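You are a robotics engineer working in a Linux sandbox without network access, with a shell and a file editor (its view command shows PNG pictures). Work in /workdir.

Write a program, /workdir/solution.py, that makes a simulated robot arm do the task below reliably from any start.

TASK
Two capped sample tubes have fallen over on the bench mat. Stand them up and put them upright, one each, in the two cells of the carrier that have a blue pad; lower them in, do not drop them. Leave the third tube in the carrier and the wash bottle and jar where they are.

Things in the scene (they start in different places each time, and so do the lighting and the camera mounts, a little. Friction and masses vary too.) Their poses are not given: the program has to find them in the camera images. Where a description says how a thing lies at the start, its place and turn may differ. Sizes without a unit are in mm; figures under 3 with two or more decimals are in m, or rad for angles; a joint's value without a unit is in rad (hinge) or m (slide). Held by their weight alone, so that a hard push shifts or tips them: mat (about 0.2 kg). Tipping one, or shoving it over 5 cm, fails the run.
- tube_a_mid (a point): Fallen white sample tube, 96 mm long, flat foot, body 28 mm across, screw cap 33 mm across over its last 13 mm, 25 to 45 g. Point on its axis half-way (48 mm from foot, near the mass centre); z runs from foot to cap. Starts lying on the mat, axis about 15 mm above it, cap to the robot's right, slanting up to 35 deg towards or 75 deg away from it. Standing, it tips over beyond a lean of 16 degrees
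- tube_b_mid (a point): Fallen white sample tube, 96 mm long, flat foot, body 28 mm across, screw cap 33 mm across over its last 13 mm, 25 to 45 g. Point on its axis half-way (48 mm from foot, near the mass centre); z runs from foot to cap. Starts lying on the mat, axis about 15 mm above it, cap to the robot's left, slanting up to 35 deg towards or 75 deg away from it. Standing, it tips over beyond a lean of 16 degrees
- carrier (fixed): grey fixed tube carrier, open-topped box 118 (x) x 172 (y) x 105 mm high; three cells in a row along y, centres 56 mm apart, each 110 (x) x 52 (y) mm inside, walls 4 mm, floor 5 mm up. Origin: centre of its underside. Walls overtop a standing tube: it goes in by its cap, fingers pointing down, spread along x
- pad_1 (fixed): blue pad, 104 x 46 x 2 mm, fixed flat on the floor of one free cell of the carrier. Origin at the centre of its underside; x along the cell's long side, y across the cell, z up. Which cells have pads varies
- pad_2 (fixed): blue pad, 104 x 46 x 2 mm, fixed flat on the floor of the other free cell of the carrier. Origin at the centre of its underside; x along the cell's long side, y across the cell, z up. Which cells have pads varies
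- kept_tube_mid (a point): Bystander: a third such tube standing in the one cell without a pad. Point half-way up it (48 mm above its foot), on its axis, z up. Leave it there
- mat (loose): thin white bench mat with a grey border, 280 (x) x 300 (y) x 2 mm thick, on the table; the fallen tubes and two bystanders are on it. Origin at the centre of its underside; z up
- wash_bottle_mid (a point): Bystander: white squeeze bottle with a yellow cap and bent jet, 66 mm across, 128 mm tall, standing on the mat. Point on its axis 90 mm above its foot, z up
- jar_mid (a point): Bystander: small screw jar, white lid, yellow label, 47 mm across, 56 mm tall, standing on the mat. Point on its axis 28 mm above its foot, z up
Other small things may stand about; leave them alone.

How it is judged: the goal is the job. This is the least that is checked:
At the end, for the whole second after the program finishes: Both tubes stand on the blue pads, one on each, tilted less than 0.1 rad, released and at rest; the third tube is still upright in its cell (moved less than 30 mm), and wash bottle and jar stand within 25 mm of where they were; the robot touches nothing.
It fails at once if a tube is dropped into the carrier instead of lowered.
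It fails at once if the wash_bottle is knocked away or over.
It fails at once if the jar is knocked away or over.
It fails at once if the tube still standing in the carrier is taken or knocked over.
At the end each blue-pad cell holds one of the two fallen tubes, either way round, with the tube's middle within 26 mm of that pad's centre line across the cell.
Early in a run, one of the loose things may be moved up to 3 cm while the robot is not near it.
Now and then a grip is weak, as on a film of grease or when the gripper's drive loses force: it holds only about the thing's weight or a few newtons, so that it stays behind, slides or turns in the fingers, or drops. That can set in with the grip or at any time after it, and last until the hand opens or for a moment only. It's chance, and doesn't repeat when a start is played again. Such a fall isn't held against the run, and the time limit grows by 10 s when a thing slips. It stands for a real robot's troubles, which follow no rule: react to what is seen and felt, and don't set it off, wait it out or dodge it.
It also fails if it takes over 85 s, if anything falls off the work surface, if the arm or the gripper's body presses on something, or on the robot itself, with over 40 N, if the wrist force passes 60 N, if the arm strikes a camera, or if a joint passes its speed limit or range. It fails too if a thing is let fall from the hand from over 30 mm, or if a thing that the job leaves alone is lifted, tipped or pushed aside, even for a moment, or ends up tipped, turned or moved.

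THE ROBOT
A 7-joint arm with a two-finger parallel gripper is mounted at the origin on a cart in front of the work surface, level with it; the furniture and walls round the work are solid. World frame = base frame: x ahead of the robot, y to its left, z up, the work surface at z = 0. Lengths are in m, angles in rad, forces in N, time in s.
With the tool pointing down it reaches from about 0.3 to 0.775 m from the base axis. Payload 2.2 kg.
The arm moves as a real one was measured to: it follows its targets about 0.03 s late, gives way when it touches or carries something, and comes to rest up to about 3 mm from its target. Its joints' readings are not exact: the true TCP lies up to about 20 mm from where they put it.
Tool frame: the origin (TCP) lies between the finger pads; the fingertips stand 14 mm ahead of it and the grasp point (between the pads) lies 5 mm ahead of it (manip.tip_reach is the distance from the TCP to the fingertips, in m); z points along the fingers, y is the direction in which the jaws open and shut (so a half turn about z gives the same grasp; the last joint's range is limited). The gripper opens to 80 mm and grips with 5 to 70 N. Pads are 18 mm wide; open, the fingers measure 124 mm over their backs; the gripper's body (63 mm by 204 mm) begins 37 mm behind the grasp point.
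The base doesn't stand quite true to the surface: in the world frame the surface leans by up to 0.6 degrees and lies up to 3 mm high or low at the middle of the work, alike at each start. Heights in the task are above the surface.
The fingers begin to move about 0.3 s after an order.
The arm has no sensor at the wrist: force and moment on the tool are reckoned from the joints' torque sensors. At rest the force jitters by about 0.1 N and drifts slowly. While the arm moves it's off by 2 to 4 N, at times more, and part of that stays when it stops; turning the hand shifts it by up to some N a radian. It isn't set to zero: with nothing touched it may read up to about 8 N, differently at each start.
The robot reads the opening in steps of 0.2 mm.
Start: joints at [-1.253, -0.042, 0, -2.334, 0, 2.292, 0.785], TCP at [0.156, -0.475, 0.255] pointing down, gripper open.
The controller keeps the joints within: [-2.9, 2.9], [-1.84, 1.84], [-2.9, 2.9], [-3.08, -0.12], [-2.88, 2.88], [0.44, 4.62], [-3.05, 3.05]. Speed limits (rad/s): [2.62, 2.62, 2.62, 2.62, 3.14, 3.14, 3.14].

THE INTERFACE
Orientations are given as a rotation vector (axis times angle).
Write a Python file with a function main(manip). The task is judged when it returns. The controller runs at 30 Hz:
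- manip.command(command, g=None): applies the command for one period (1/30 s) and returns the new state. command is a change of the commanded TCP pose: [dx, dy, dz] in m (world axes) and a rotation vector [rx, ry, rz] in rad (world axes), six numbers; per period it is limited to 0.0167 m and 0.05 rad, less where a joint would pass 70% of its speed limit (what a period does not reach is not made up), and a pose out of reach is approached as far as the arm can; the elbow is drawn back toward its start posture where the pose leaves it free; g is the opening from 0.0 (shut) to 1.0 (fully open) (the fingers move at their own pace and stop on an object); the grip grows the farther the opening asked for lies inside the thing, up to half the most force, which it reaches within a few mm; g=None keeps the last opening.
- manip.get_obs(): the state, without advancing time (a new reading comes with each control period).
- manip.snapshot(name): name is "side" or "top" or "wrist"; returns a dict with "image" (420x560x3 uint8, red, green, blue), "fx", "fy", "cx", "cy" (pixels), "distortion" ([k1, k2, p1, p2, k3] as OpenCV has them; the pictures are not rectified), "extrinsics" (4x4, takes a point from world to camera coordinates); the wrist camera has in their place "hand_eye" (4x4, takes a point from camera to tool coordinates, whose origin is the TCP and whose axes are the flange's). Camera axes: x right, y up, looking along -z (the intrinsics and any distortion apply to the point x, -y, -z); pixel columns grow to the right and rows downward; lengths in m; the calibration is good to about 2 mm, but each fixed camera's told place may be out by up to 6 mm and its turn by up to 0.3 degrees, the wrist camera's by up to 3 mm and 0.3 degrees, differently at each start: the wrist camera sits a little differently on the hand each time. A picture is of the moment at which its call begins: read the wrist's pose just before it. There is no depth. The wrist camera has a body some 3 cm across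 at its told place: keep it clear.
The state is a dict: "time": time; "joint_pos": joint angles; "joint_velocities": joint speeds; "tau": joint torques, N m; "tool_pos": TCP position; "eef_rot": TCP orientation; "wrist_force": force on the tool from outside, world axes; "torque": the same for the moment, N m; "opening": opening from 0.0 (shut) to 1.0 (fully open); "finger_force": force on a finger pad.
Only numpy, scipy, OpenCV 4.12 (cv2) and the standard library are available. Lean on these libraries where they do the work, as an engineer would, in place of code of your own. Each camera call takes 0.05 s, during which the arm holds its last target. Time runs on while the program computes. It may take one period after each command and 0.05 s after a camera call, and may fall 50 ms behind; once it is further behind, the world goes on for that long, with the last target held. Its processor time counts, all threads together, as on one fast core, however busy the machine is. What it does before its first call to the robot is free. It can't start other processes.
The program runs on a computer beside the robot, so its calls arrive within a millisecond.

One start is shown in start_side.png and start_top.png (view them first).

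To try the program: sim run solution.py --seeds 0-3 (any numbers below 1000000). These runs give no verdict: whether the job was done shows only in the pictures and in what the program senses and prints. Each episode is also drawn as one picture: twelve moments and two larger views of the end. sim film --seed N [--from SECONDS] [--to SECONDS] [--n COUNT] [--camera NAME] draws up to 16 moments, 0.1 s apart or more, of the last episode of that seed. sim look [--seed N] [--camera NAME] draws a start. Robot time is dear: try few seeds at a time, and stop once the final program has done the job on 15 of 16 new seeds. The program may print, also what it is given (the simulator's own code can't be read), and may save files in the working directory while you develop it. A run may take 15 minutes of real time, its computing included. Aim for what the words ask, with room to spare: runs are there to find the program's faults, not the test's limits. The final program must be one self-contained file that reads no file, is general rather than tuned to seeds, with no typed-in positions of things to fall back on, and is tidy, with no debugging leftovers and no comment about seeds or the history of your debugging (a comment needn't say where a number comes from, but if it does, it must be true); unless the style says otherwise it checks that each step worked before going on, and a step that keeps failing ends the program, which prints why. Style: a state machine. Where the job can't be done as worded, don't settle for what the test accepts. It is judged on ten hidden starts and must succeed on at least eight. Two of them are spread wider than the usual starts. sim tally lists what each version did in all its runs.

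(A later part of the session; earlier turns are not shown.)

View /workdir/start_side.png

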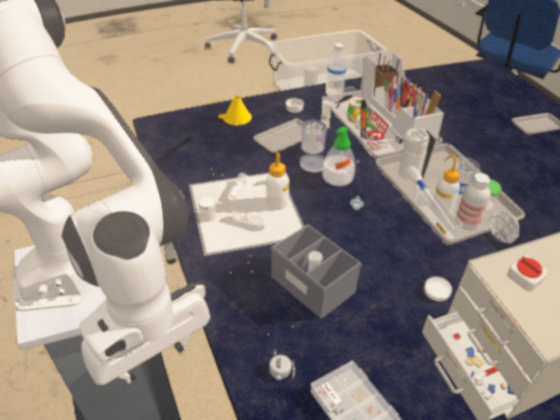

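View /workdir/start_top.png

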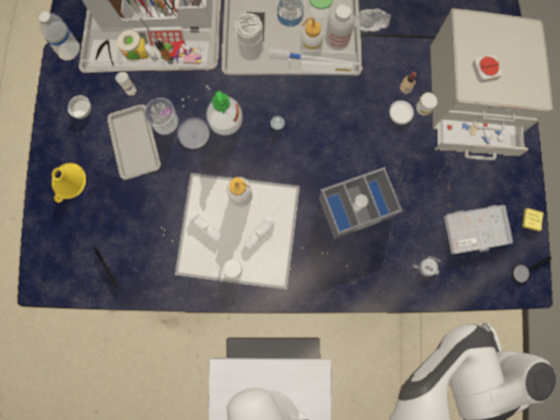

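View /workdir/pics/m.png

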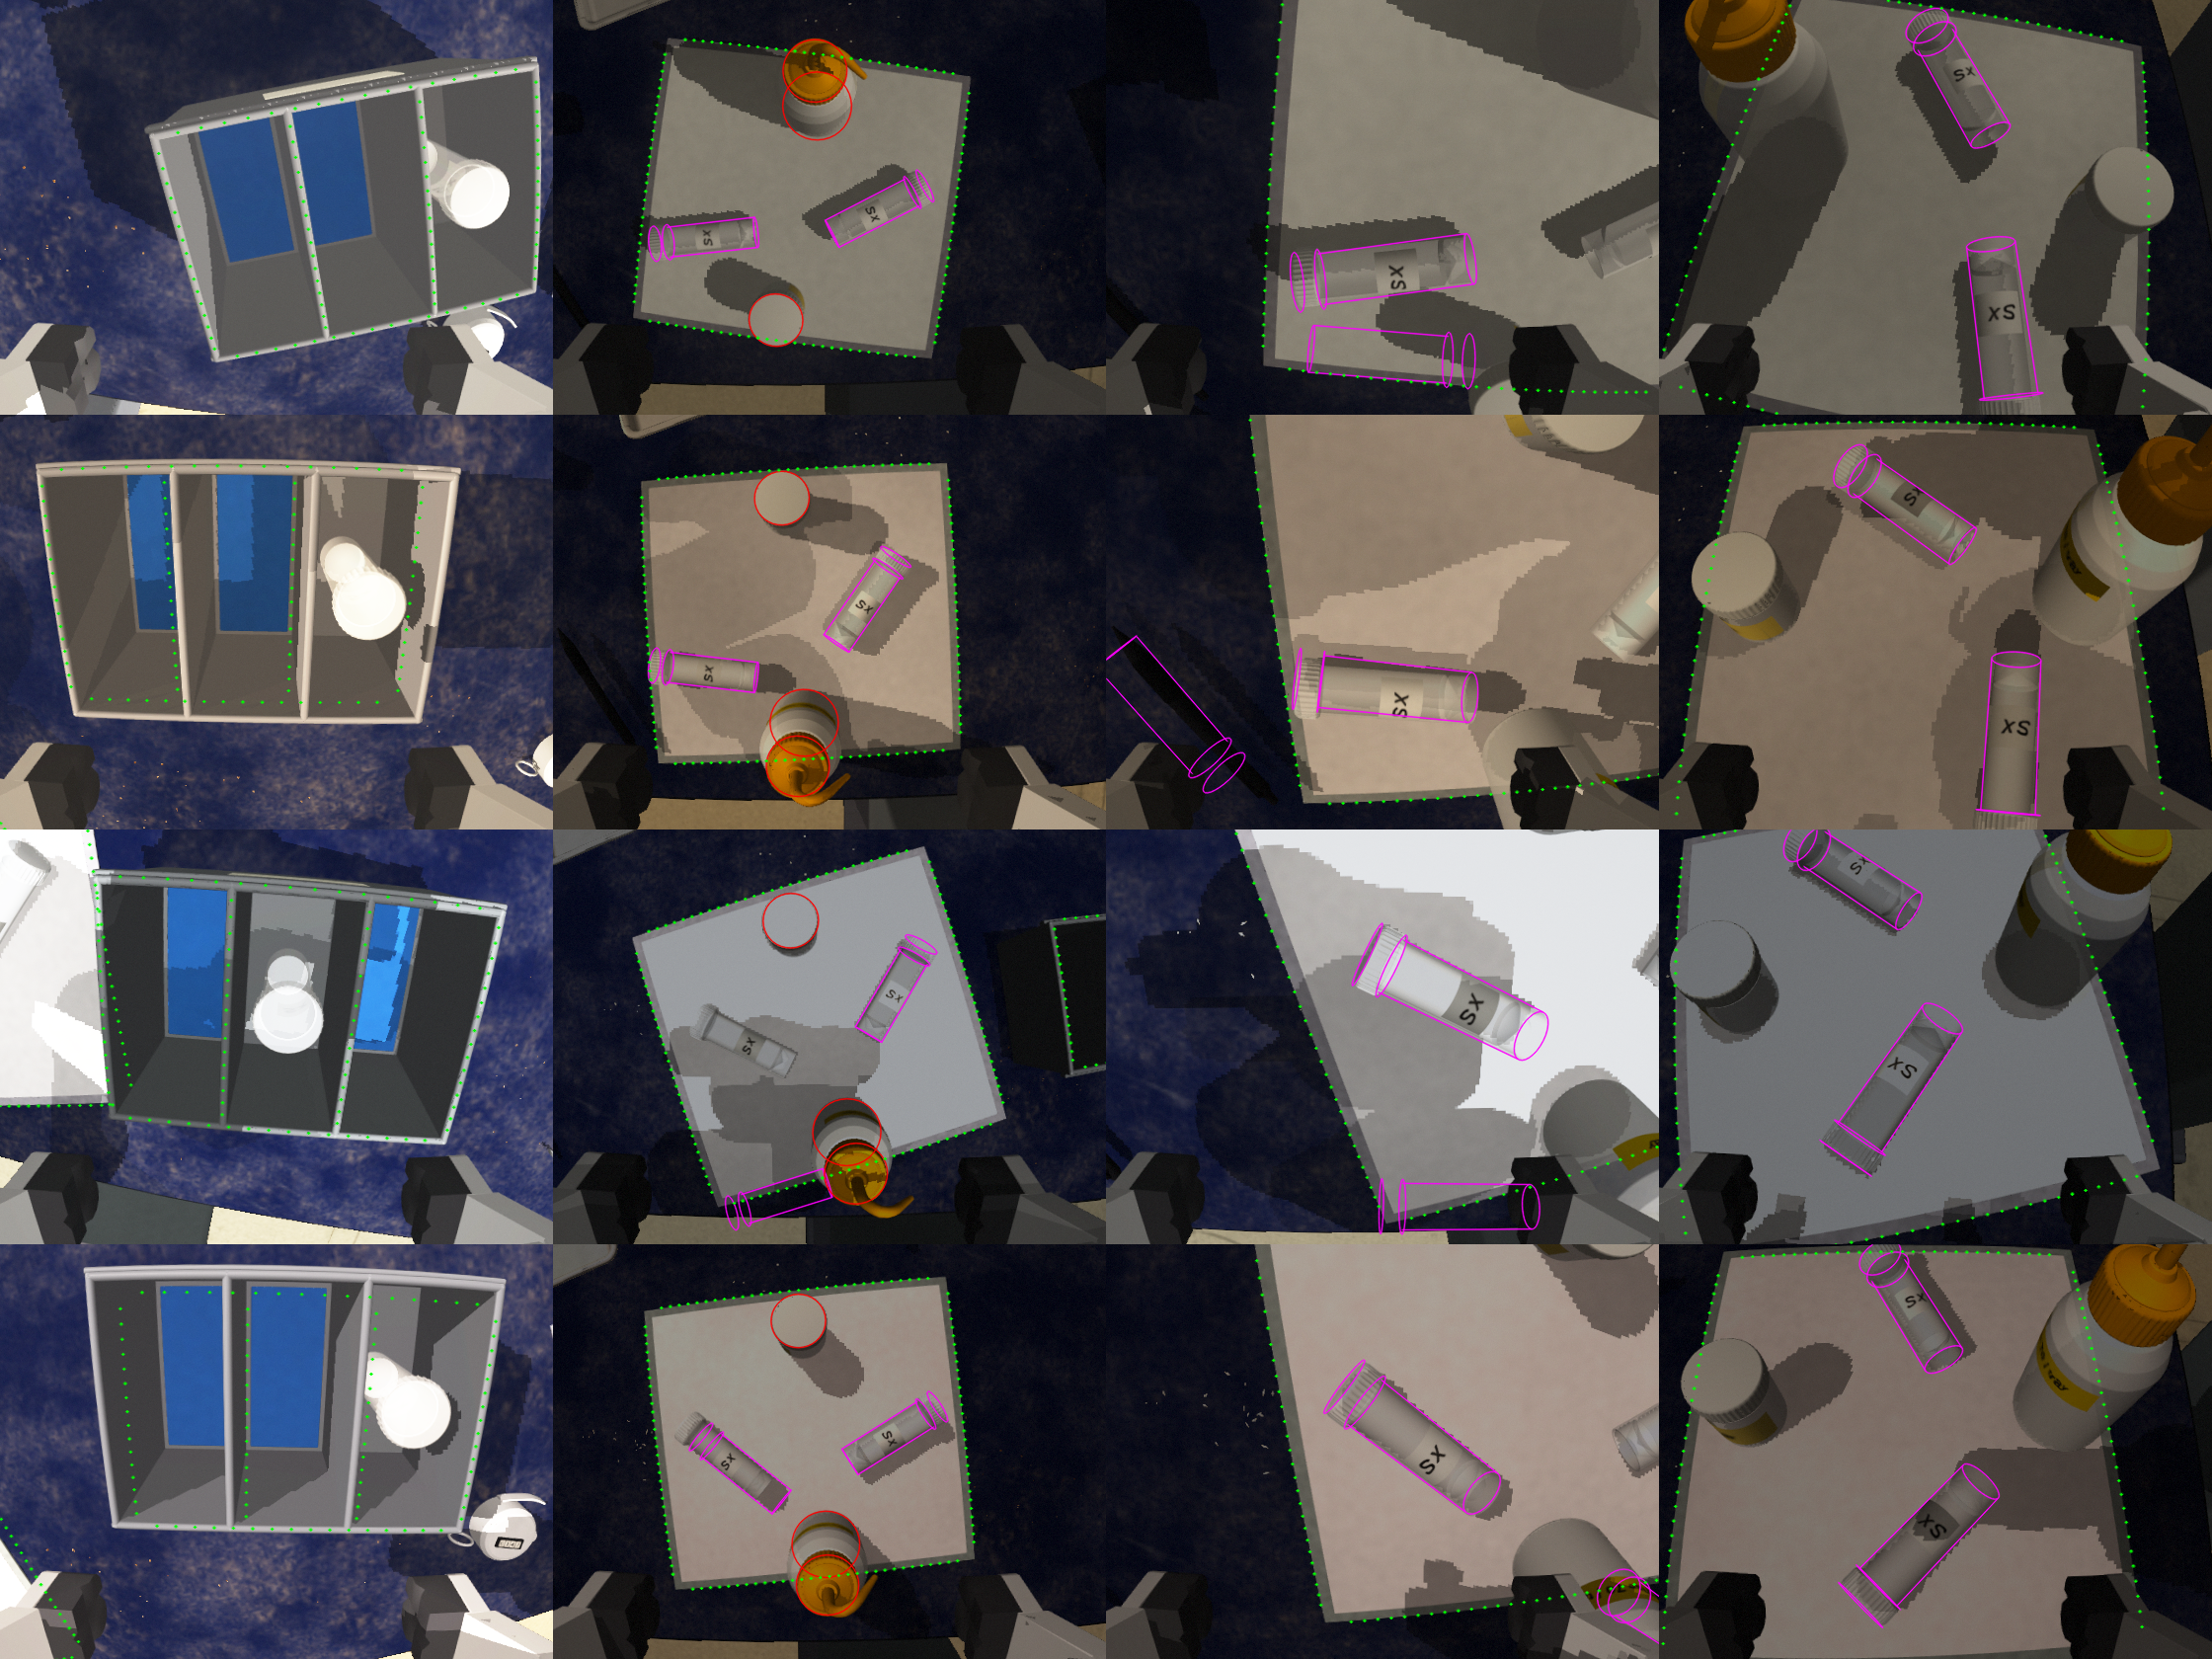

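```bash
cd /workdir; python3 - <<'E'
s=open('src/b_vision.py').read()
s=s.replace("for slide, reach in ((0.03, 0.006), (0, 0.005), (0, 0.003), (0, 0.002)):","for slide, reach in ((0.024, 0.005), (0, 0.004), (0, 0.003), (0, 0.002)):")
s=s.replace("apply(frames[0], points), normals, slide)","apply(frames[0], points), normals, slide, reach)").replace("slide, reach=0.004","slide, reach")
a=s.index("        shifts = level_grid((0, 0, 0), slide");
s=s[:a]+'''        ticks = np.arange(-slide, slide + 0.001, 0.003)
        shifts = np.stack(np.meshgrid(ticks, ticks, ticks), -1).reshape(-1, 3)
        rays = points - view.eye
        levers = normals - UP * ((rays * normals).sum(1) / rays[:, 2])[:, None]
        columns = np.rint((shifts @ levers.T - offsets[0]) / step).astype(int).clip(0, len(offsets) - 1)
        votes = box_mean(cv2.dilate(np.clip(strength, 0, 3 * least), np.ones((1, 5))), 1, 7)
        columns = columns[votes[rows, columns].sum(1).argmax()]
        strength[np.abs(offsets - offsets[columns, None]) > reach] = 0
        peaks = np.maximum(strength - 0.7 * strength.max(1, keepdims=True), 1e-9)
        return points + (peaks @ offsets / peaks.sum(1))[:, None] * normals, strength.max(1) > least


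'''
open('src/b_vision.py','w').write(s)
E
python3 dev/t4.py | cut -c1-200
cat > dev/t5.py <<'E'
for f in('src/a_base.py','src/b_vision.py','dev/draw.py'): exec(open(f).read())
import pickle,glob,time
ims=[]
for f in sorted(glob.glob('data/p1_*')):
    D,L=pickle.load(open(f,'rb'));top=View(D[0][3])
    cal=Calibration(find_mat(top),find_carrier(top));V={}
    for k in(5,2,3,4):
        tag,_,o,s=D[k]
        V[k]=cal.register(s,o['joint_pos'],[cal.CARRIER if k==5 else cal.MAT])
    t=find_lying_tubes(V[3],cal.mat,cal.mat,.16,1)[0]
    for k in(2,3,4):
        v=V[k];c=unit(np.cross(t.axis,v.eye-t.mid));n=np.cross(c,t.axis)
        h,w=np.meshgrid(np.arange(-.06,.06,.0002),np.arange(-.02,.02,.0002));r=np.where(h>.035,.0165,.014)
        P=t.mid+h[...,None]*t.axis+w[...,None]*c+np.sqrt(np.maximum(r*r-w*w,0))[...,None]*n
        im=cv2.normalize(v.sample(v.image,P)[...,::-1].copy(),None,0,255,cv2.NORM_MINMAX)
        for x in(60,475,540): im[:15,x]=(0,0,255)
        for y in(30,170,17,183): im[y,:15]=(0,0,255);im[y,-15:]=(0,0,255)
        ims.append(im)
montage(ims,3,'pics/m2.png')
E
python3 dev/t5.py
```

View /workdir/pics/m2.png

```text
data/p1_455_190.pkl
  car 0.02 0.0 [-6.9 -5.9 -9.9] (93, 96, 96, 5.5, 0.09) [0, 1]
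  survey 0.02 0.31 [ 0.4 -8.1 -9.9] (112, 114, 120, 0.5, 0.1) (0.85, [0.29, 0.23]) (0.71, [0.22, 0.23]) (0.54, [0.13, 0.12]) (0.43, [0.27, 0.3]) [444.7 120.9 -63.4] [420.8 282.   95.6] (np.float64(0.7
  b0 0.02 0.17 [-2.3 -7.7 -9.8] (39, 39, 55, 1.1, 0.1) (0.51, [0.36, 0.23]) (0.46, [0.18, 0.19]) [420.  283.3  96.9] [361.2 279.9 -95.4]
  b45 0.02 0.16 [  1.2 -11.   -8.5] (55, 55, 86, 2.3, 0.15) (0.54, [0.22, 0.15]) (0.41, [0.22, 0.39]) [444.3 124.  -63.6] [419.2 286.   96.2]
[ -9.6  11.   -1.  -10.    1.2  -1.8   0.7  -0.   -0.    0.8   0.9   4.9  -0.   -0.2  -0.7  -0.5   0.7   0.1  -0.1]
data/p1_455_245.pkl
  car 0.02 0.0 [ -4.1  -5.5 -13.9] (83, 96, 96, 8.2, 0.55) [0, 1]
  survey 0.02 0.27 [  1.7  -7.5 -11. ] (112, 112, 120, 5.0, 0.18) (1.12, [0.34, 0.31]) (0.75, [0.2, 0.3]) (0.48, [0.15, 0.13]) (0.43, [0.17, 0.17]) [405.7 333.5  83.1] [468.6 183.  -35.7] (np.float64(
  b0 0.02 0.15 [ -0.5  -6.5 -10.9] (43, 43, 52, 0.5, 0.11) (0.73, [0.36, 0.27]) (0.51, [0.18, 0.15]) [407.1 334.3  83.2] [377.  425.   30.8]
  b45 0.02 0.16 [  2.6 -11.4  -9.6] (67, 67, 90, 4.7, 0.13) (0.88, [0.32, 0.26]) (0.51, [0.2, 0.29]) [403.4 334.7  84.8] [467.  184.6 -37.8]
[-11.6  11.   -1.5  -9.7   6.3  -0.6  -0.4  -0.   -0.   -1.2   1.9   3.1  -0.   -1.7  -0.2  -0.8   3.2  -0.1  -0.3]
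data/p1_460_145.pkl
  car 0.02 0.01 [-3.   1.7 -9.5] (78, 89, 96, 5.3, 0.27) [-1, 1]
  survey 0.02 0.33 [ -0.7  -0.4 -10.8] (113, 114, 120, 3.5, 0.16) (0.57, [0.27, 0.25]) (0.56, [0.21, 0.2]) (0.53, [0.26, 0.26]) (0.5, [0.31, 0.35]) [496.7  70.8 -30.7] [300.5 179.2 108. ] (np.float64(
  b0 0.03 0.16 [ -4.3  -0.  -10.3] (36, 37, 48, 0.7, 0.14) (0.56, [0.42, 0.31]) (0.46, [0.22, 0.19]) [447.8 210.6  63.1] [312.5 198.9  85.8]
  b45 0.02 0.16 [-1.9 -4.3 -8. ] (49, 54, 80, 1.6, 0.15) (0.52, [0.38, 0.31]) (0.48, [0.21, 0.29]) [447.1 209.8  62.9] [494.5  70.5 -30.6]
[ 1.1  9.6 -0.9 -6.8  1.6 -0.3  2.2 -0.   0.  -1.8  1.3  3.3  0.  -1.5 -0.1 -1.  -0.8 -1.9 -1.2]
data/p1_470_115.pkl
  car 0.02 0.01 [-5.3 -2.2 -9.9] (93, 95, 96, 6.2, 0.34) [0, 1]
  survey 0.02 0.31 [-2.  -5.2 -8.6] (111, 111, 120, 6.0, 0.14) (1.08, [0.36, 0.36]) (0.87, [0.33, 0.39]) (0.44, [0.22, 0.26]) (0.41, [0.15, 0.14]) [476.2  37.1 -58.4] [ 457.4  193.5 -130.8] (np.float6
  b0 0.02 0.17 [-3.8 -4.9 -8. ] (41, 43, 50, 0.6, 0.18) (0.9, [0.49, 0.39]) (0.46, [0.22, 0.16]) [457.4 195.1  49.9] [326.1  24.4  54.2]
  b45 0.02 0.15 [ -2.5 -10.7  -5.3] (62, 64, 90, 11.6, 0.2) (0.79, [0.38, 0.27]) (0.71, [0.26, 0.32]) [458.4 192.1  49.6] [477.1  34.8 -58.7]
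[ -8.   13.6  -1.9 -11.2   7.4  -1.5  -3.8  -0.   -0.    2.6   0.4  -0.6  -0.   -3.7   1.5  -0.9   2.4   0.5   0.1]
data/p1_485_185.pkl
  car 0.02 0.01 [-4.4 -2.6 -5.7] (86, 96, 96, 4.3, 0.25) [-1, 1]
  survey 0.02 0.37 [-2.2 -5.5 -9.6] (112, 112, 120, 5.7, 0.16) (0.72, [0.28, 0.33]) (0.65, [0.19, 0.18]) (0.5, [0.31, 0.23]) (0.46, [0.27, 0.22]) [458.2 112.3 -74.3] [485.2 270.5  55.8] (np.float64(0.
  b0 0.04 0.21 [-4.  -5.1 -8.8] (43, 43, 53, 0.5, 0.16) (0.78, [0.34, 0.28]) (0.59, [0.19, 0.16]) [485.7 270.8  53.9] [330.3 115.6  56.9]
  b45 0.03 0.17 [-3.  -7.6 -7.6] (53, 62, 93, 9.2, 0.26) (0.76, [0.34, 0.22]) (0.71, [0.24, 0.31]) [485.4 270.3  53.3] [456.9 113.2 -74.8]
[-5.6  8.1  1.7 -9.9  1.8 -4.  10.1 -0.  -0.  -3.2 -0.4 -5.6 -0.   0.9  0.9 -1.4  0.1  1.4 -0.8]
data/p1_505_135.pkl
  car 0.03 0.0 [ -3.5  -2.8 -10.5] (77, 82, 96, 3.9, 0.3) [0, 1]
  survey 0.02 0.35 [  0.2  -5.4 -10.6] (109, 112, 120, 2.7, 0.19) (0.85, [0.33, 0.36]) (0.81, [0.33, 0.35]) (0.5, [0.21, 0.22]) (0.38, [0.14, 0.19]) [ 490.   234.2 -109. ] [459.   70.1 -79.3] (np.floa
  b0 0.02 0.18 [ -2.1  -5.5 -10.6] (40, 40, 45, 0.5, 0.12) (0.79, [0.39, 0.29]) (0.42, [0.2, 0.23]) [489.7 237.1  68.5] [ 400.4  273.1 -107.6]
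  b45 0.03 0.22 [-0.2 -9.7 -9.2] (61, 63, 89, 2.9, 0.13) (0.58, [0.24, 0.28]) (0.52, [0.19, 0.18]) [460.3  71.9 -81.8] [489.4 238.3  70.3]
[-8.3  8.2 -1.6 -9.5  1.8 -1.2 -1.4  0.  -0.   0.  -0.2  4.7 -0.  -2.1  0.4 -0.8  1.3 -1.3 -0.6]
data/p1_545_-5.pkl
  car 0.02 0.0 [ -2.    0.7 -13.5] (91, 94, 96, 2.9, 0.25) [-1, 0]
  survey 0.02 0.31 [ -0.5  -1.  -11.4] (111, 111, 120, 2.0, 0.15) (0.85, [0.41, 0.41]) (0.79, [0.36, 0.34]) (0.4, [0.2, 0.2]) (0.39, [0.1, 0.15]) [494.9  69.1  93.9] [560.8 -61.4 152.3] (np.float64(0.
  b0 0.02 0.15 [ -3.5  -0.8 -10.8] (42, 43, 50, 0.5, 0.14) (0.62, [0.39, 0.27]) (0.32, [0.21, 0.2]) [494.1  70.4  95.6] [394.1  56.3  96.3]
  b45 0.03 0.16 [-2.2 -5.3 -8.8] (54, 56, 87, 5.5, 0.15) (0.8, [0.49, 0.37]) (0.48, [0.24, 0.35]) [492.2  72.3  94.1] [556.9 -60.5 -25.4]
[-2.2 10.6 -1.5 -4.7  1.3 -2.6  0.5  0.  -0.  -1.   2.5  4.4 -0.  -2.7 -1.5 -1.1 -0.7  2.2  0.3]
data/p1_570_0.pkl
  car 0.03 0.01 [ -6.2  -5.5 -14.4] (94, 94, 96, 7.2, 0.19) [-1, 0]
  survey 0.02 0.31 [ -3.2  -7.  -12.6] (112, 112, 120, 2.4, 0.16) (0.77, [0.33, 0.38]) (0.77, [0.4, 0.36]) (0.51, [0.2, 0.18]) (0.41, [0.25, 0.19]) [528.7  88.8  88. ] [533.4 -84.9 -95.2] (np.float64(
  b0 0.02 0.16 [ -4.6  -6.6 -11.5] (42, 42, 51, 0.4, 0.13) (0.66, [0.43, 0.3]) (0.58, [0.19, 0.22]) [528.2  90.1  89. ] [462.3  92.  -86. ]
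  b45 0.02 0.15 [ -4.1 -10.9 -10.7] (65, 69, 90, 3.1, 0.11) (0.67, [0.41, 0.29]) (0.56, [0.32, 0.32]) [528.6  90.9  87.7] [533.7 -80.   85.3]
[ -9.9  11.6  -2.3 -10.5   5.8  -1.6  -2.2  -0.   -0.   -0.4   2.4   2.2  -0.   -0.7  -0.2  -0.5   2.1  -0.2   0.2]
```

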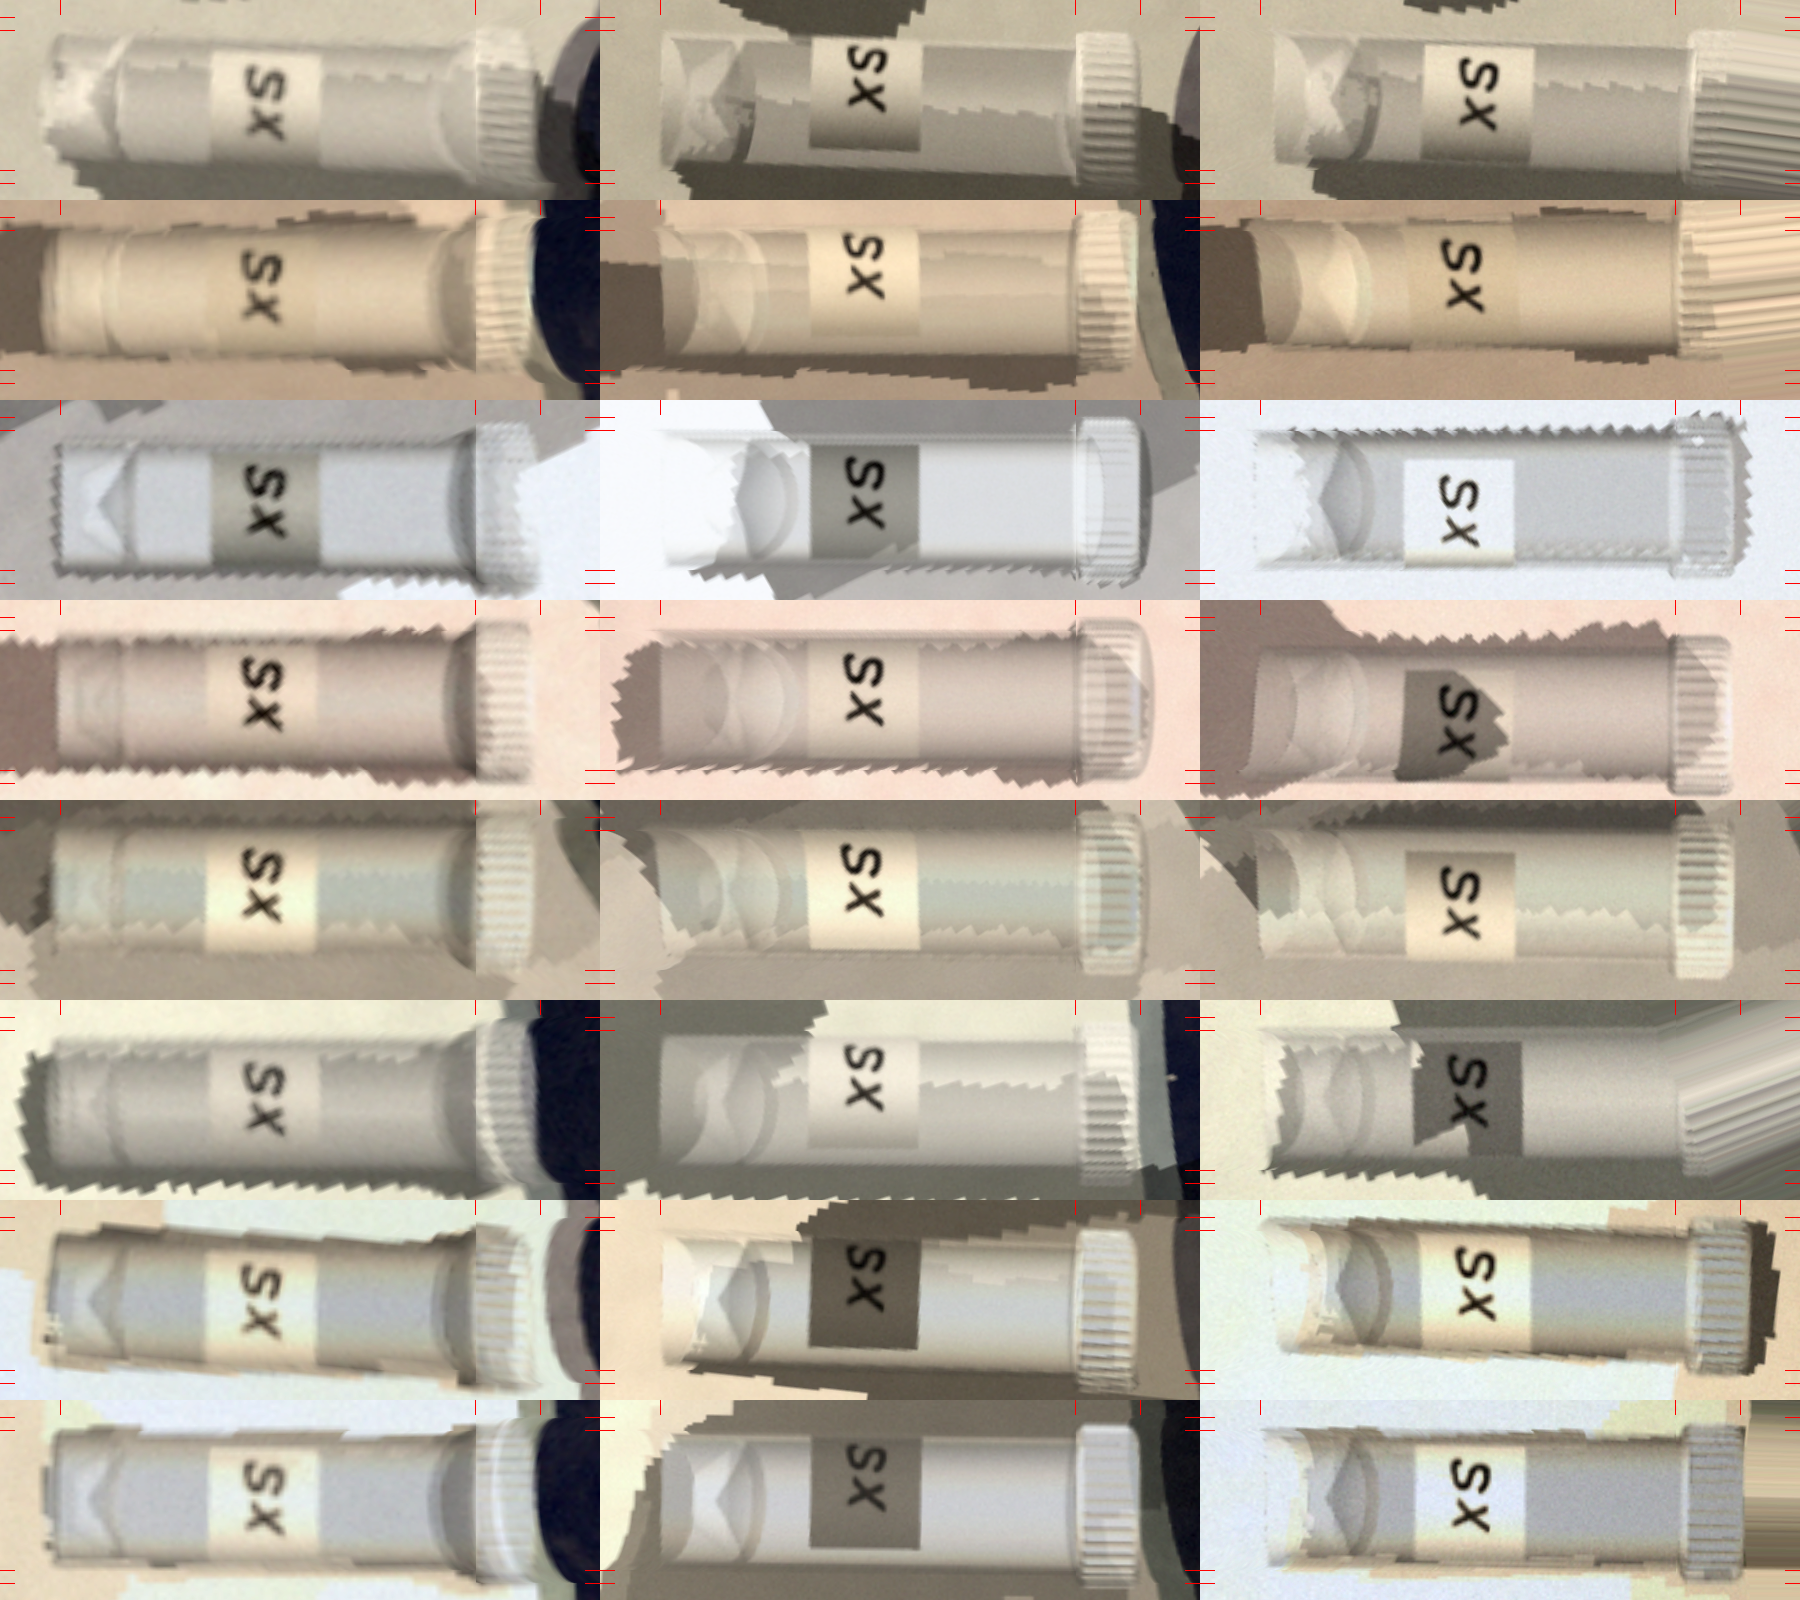

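```bash
cd /workdir; python3 - <<'E'
s=open('src/b_vision.py').read()
a=s.index("def tube_edges");b=s.index("TUBE_EDGES =")
s=s[:a]+'''def tube_edges():
    """Rows of (height from the middle, radius, angle from the camera, runs crosswise, weight)."""
    rows = []
    for height, side in product(np.linspace(-0.045, 0.031, 10), (-1.48, 1.48)):  # sides
        rows += [(height, 0.0133, side, 0, 1.3), (height, 0.0175, side, 0, -0.5)]
    for height, angle in product((0.009, 0.017, 0.025), (-0.9, -0.45, 0.45, 0.9)):  # plain shading
        rows.append((height, 0.0133, angle, 0, 0.6))
    for height, angle in product((0.0385, 0.0415, 0.0445), np.linspace(-1.48, 1.48, 8)):  # cap ribs
        rows.append((height, 0.016, angle, 0, 1))
    for angle in np.linspace(-1, 1, 6):
        for height, radius in ((0.0478, 0.015), (0.035, 0.016), (-0.048, 0.013)):  # cap and foot
            rows += [(height, radius, angle, 1, 1), (height, radius, angle + np.pi, 1, 0.7)]
        for height, weight in ((0.0038, 1.2), (-0.0183, 1.2), (-0.034, 0.5)):  # label, inner cone
            rows.append((height, 0.0135, angle, 1, weight))
    return np.array(rows)


'''+s[b:]
a=s.index("def fit_lying_tube");b=s.index("# ---------------------------------------------------------------- calibration")
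s=s[:a]+'''def fit_lying_tube(view, mid, yaw):
    """The lying tube that fits best near a guess that may be 2 cm out lengthwise."""
    def axes(yaws):
        return unit(heading(yaws) + LYING_SLOPE * UP)

    def score(field, rows):
        return tube_score(view, field, rows[:, :3], axes(rows[:, 3]))

    steps = np.array(list(product(np.linspace(-0.021, 0.021, 22), np.linspace(-0.005, 0.005, 5),
                                  (-0.07, 0, 0.07))))
    rows = np.c_[mid + steps[:, :2] @ heading(yaw + np.array([0, np.pi / 2])), yaw + steps[:, 2]]
    row, quality = climb(view, score, rows, (0.0025, 0.0025, 0, 0.07))
    return Tube(row[:3], axes(row[3]), quality)


def find_lying_tubes(view, mat, centre, half, tries):
    """Lying tubes, best first: pale bands of lengthwise shading, checked against the 3D model."""
    def score(field, yaw):
        along = box_mean(field @ np.float32([np.cos(2 * yaw), np.sin(2 * yaw)]), 23, 5)
        parts = [moved(along, i, j) for i in (-12, 12) for j in (-5, 5)]
        return np.min(parts, 0) + np.mean(parts, 0)

    grid = level_grid((*centre[:2], LYING_HEIGHT + MAT_TOP), half + 0.06, 0.002)
    doubled, energy = view.gradients
    faint = cv2.GaussianBlur(doubled / (energy + 1.5) * pale_colour(view)[..., None], (0, 0), 1)
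    field = np.dstack([view.edge_match(faint, grid, heading(yaw)) for yaw in (0, np.pi / 4)])
    yaws = np.radians(np.arange(0, 180, 6))
    scores = sweep(field.astype(np.float32), yaws, score)
    tubes = []
    for _ in range(tries):
        place, q = best_place(scores, grid, yaws)
        scores[:, inside(grid, place, (0.07, 0.025))] = 0
        mid = np.r_[place[:2], LYING_HEIGHT + MAT_TOP * inside(place, mat, MAT_HALF)]
        fits = [fit_lying_tube(view, mid, place[2] + flip) for flip in (0, np.pi)]
        DBG.append((round(float(q),2),[round(float(f.quality),2) for f in fits]))
        tubes.append(max(fits, key=lambda tube: tube.quality))
    return sorted(tubes, key=lambda tube: -tube.quality)
DBG=[]


'''+s[b:]
a=s.index("def climb");b=s.index("# ---------------------------------------------------------------- mat,")
s=s[:a]+'''def climb(view, score, starts, spread, blurs=(1.5, 1.0, 0.6)):
    """Maximises score(edge field, parameter rows) by a narrowing random search from starts."""
    random, spread = np.random.default_rng(0), np.asarray(spread, float)
    best = starts[np.argsort(-score(view.edge_field(blurs[0]), starts))[:6]]
    for blur in np.repeat(blurs, 2):
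        steps = spread * random.uniform(-1, 1, (60, len(spread)))
        trials = np.vstack([best, best[np.arange(len(steps)) % len(best)] + steps])
        scores = score(view.edge_field(blur), trials)
        best, spread = trials[np.argsort(-scores)[:6]], spread * 0.7
    return best[0], scores.max()


'''+s[b:]
s=s.replace('''        doubled, energy = self.gradients
        return cv2.GaussianBlur(doubled / (energy + 2.5 * np.sqrt(energy) + 1), (0, 0), blur)
''','''        if blur not in self.fields:
            doubled, energy = self.gradients
            field = doubled / (energy + 2.5 * np.sqrt(energy) + 1)
            self.fields[blur] = cv2.GaussianBlur(field, (0, 0), blur)
        return self.fields[blur]
''').replace('''shot["distortion"]
''','''shot["distortion"]
        self.fields = {}
''')
s=s.replace('''    spots = spots[np.argsort(-score(view.edge_field(1.5), spots))[:6]]
    centre, quality = climb(view, score, spots, (0.003, 0.003, 0.008), (1.3, 0.8))''','''    centre, quality = climb(view, score, spots, (0.003, 0.003, 0))''').replace("circle_score(view, field, centres, JAR_RADIUS)","circle_score(view, field, centres, JAR_RADIUS - 0.001)")
s=s.replace('''def yellow_colour''','''def pale_colour(view):
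    red, _, blue = cv2.split(cv2.blur(view.image.astype(np.float32), (3, 3)))
    return ((red > 35) & (red > 0.65 * blue) & (blue > 0.55 * red)).astype(np.float32)


def yellow_colour''')
open('src/b_vision.py','w').write(s)
E
python3 dev/t4.py | grep -v '^\[\|car' | cut -c1-10,58-230
cat > dev/t5.py <<'E'
for f in('src/a_base.py','src/b_vision.py','dev/draw.py'): exec(open(f).read())
import pickle,glob,time
ims=[]
for f in sorted(glob.glob('data/p1_*')):
    D,L=pickle.load(open(f,'rb'));top=View(D[0][3]);side=View(D[1][3])
    cal=Calibration(find_mat(top),find_carrier(top));V={}
    for k in(5,2,3,4):
        tag,_,o,s=D[k]
        V[k]=cal.register(s,o['joint_pos'],[cal.CARRIER if k==5 else cal.MAT])
    b=find_bottle(V[2],cal.mat)
    c=unit(np.cross(UP,side.eye-b));w,h=np.meshgrid(np.arange(-.08,.08,.0005),np.arange(.22,-.03,-.0005))
    im=side.sample(side.image,b*[1,1,0]+w[...,None]*c+h[...,None]*UP)[...,::-1].copy()
    for z in range(0,220,20): im[440-2*z,:30]=(0,0,255);cv2.putText(im,str(z),(30,440-2*z),0,.4,(0,255,0))
    im[:,160]=(0,0,255);ims.append(im)
montage(ims,4,'pics/m2.png')
E
python3 dev/t5.py
```

View /workdir/pics/m2.png

```text
data/p1_45
  survey 0.1) (0.85, [0.27, 0.19]) (0.71, [0.17, 0.15]) (0.43, [0.22, 0.32]) (0.34, [0.16, 0.16]) [445.1 121.3 -64.5] [420.7 283.   95.6] (np.float64(0.79), array([354.7, 212.9,  58. 
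  b0 0.02 51, [0.37, 0.22]) (0.43, [0.13, 0.09]) [420.6 283.7  94.5] [360.5 276.2  77.8]
  b45 0.025) (0.54, [0.27, 0.13]) (0.41, [0.16, 0.36]) [444.6 123.8 -63.7] [420.2 285.9  95.9]
data/p1_45
  survey 00, 0.18) (1.12, [0.28, 0.24]) (0.75, [0.24, 0.32]) (0.4, [0.17, 0.16]) (0.39, [0.11, 0.11]) [469.2 182.8 -36.3] [405.7 333.4  83.3] (np.float64(0.8), array([553.5, 254.8,  5
  b0 0.02 ) (0.73, [0.4, 0.19]) (0.42, [0.14, 0.14]) [405.2 334.4  82.6] [433.8 330.9  85.3]
  b45 0.033) (0.88, [0.27, 0.16]) (0.51, [0.17, 0.29]) [467.6 183.4 -36.6] [404.1 334.2  83.9]
data/p1_46
  survey 05, 0.16) (0.53, [0.34, 0.26]) (0.5, [0.26, 0.33]) (0.39, [0.12, 0.13]) (0.36, [0.19, 0.17]) [449.3 210.2  61.4] [496.2  69.6 -31.4] (np.float64(0.68), array([550.6, 164.8,  
  b0 0.02 ) (0.56, [0.46, 0.23]) (0.25, [0.14, 0.13]) [447.  210.9  63.1] [312.6 198.1  86.5]
  b45 0.020.52, [0.34, 0.21]) (0.48, [0.21, 0.26]) [448.1 209.4  63.4] [494.8  68.8 -29.1]
data/p1_47
  survey 00.14) (1.08, [0.33, 0.25]) (0.87, [0.25, 0.34]) (0.44, [0.18, 0.24]) (0.35, [0.08, 0.1]) [476.6  37.  -58.4] [457.5 194.5  50.4] (np.float64(0.72), array([571.7, 121.9,  58.
  b0 0.02 .9, [0.38, 0.27]) (0.47, [0.12, 0.11]) [457.7 194.7  49.2] [305.2  20.2  50.4]
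  b45 0.032) (0.79, [0.33, 0.17]) (0.71, [0.25, 0.29]) [459.2 191.8  50.9] [477.9  34.8 -59.4]
data/p1_48
  survey 00.16) (0.72, [0.25, 0.34]) (0.65, [0.11, 0.12]) (0.5, [0.14, 0.11]) (0.46, [0.21, 0.16]) [458.6 111.8 -73.6] [435.8 107.7  99.3] (np.float64(0.82), array([581.5, 176.2,  58.
  b0 0.03 0.78, [0.34, 0.2]) (0.49, [0.14, 0.11]) [484.9 271.3  53.5] [329.4 113.5  55.3]
  b45 0.02(0.76, [0.35, 0.18]) (0.71, [0.24, 0.28]) [484.9 270.8  52.9] [457.5 111.6 -74.8]
data/p1_50
  survey 0, 0.19) (0.85, [0.27, 0.28]) (0.81, [0.24, 0.4]) (0.34, [0.11, 0.12]) (0.29, [0.08, 0.11]) [459.2  69.7 -79.3] [ 490.1  237.4 -108.6] (np.float64(0.78), array([403.5, 166.3,
  b0 0.03 ) (0.79, [0.44, 0.23]) (0.32, [0.18, 0.13]) [489.8 237.   68.3] [516.5 228.   70.3]
  b45 0.03(0.58, [0.22, 0.25]) (0.52, [0.25, 0.19]) [458.   70.3 -79.5] [488.7 237.8  68.7]
data/p1_54
  survey 0, 0.15) (0.85, [0.34, 0.25]) (0.79, [0.25, 0.31]) (0.33, [0.13, 0.12]) (0.33, [0.13, 0.17]) [495.1  69.7  93.9] [561.1 -61.4 -26.4] (np.float64(0.74), array([637.8,  10.8,  
  b0 0.02 ) (0.63, [0.46, 0.21]) (0.28, [0.18, 0.15]) [494.3  70.5  95.5] [433.3 -42.4  42.1]
  b45 0.020.8, [0.45, 0.25]) (0.48, [0.22, 0.31]) [492.3  72.4  94.4] [557.1 -60.6 -25.4]
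data/p1_57
  survey 04, 0.16) (0.77, [0.25, 0.3]) (0.77, [0.32, 0.27]) (0.49, [0.1, 0.12]) (0.38, [0.07, 0.1]) [528.3  89.8  87.8] [533.9 -85.  -95.3] (np.float64(0.71), array([668.3,  -3.2,  58
  b0 0.04 ) (0.66, [0.51, 0.25]) (0.52, [0.12, 0.17]) [528.2  90.2  88.5] [461.8 107.1 -82.8]
  b45 0.031) (0.67, [0.34, 0.18]) (0.56, [0.25, 0.25]) [528.1  91.1  88.2] [533.6 -84.5 -95. ]
```

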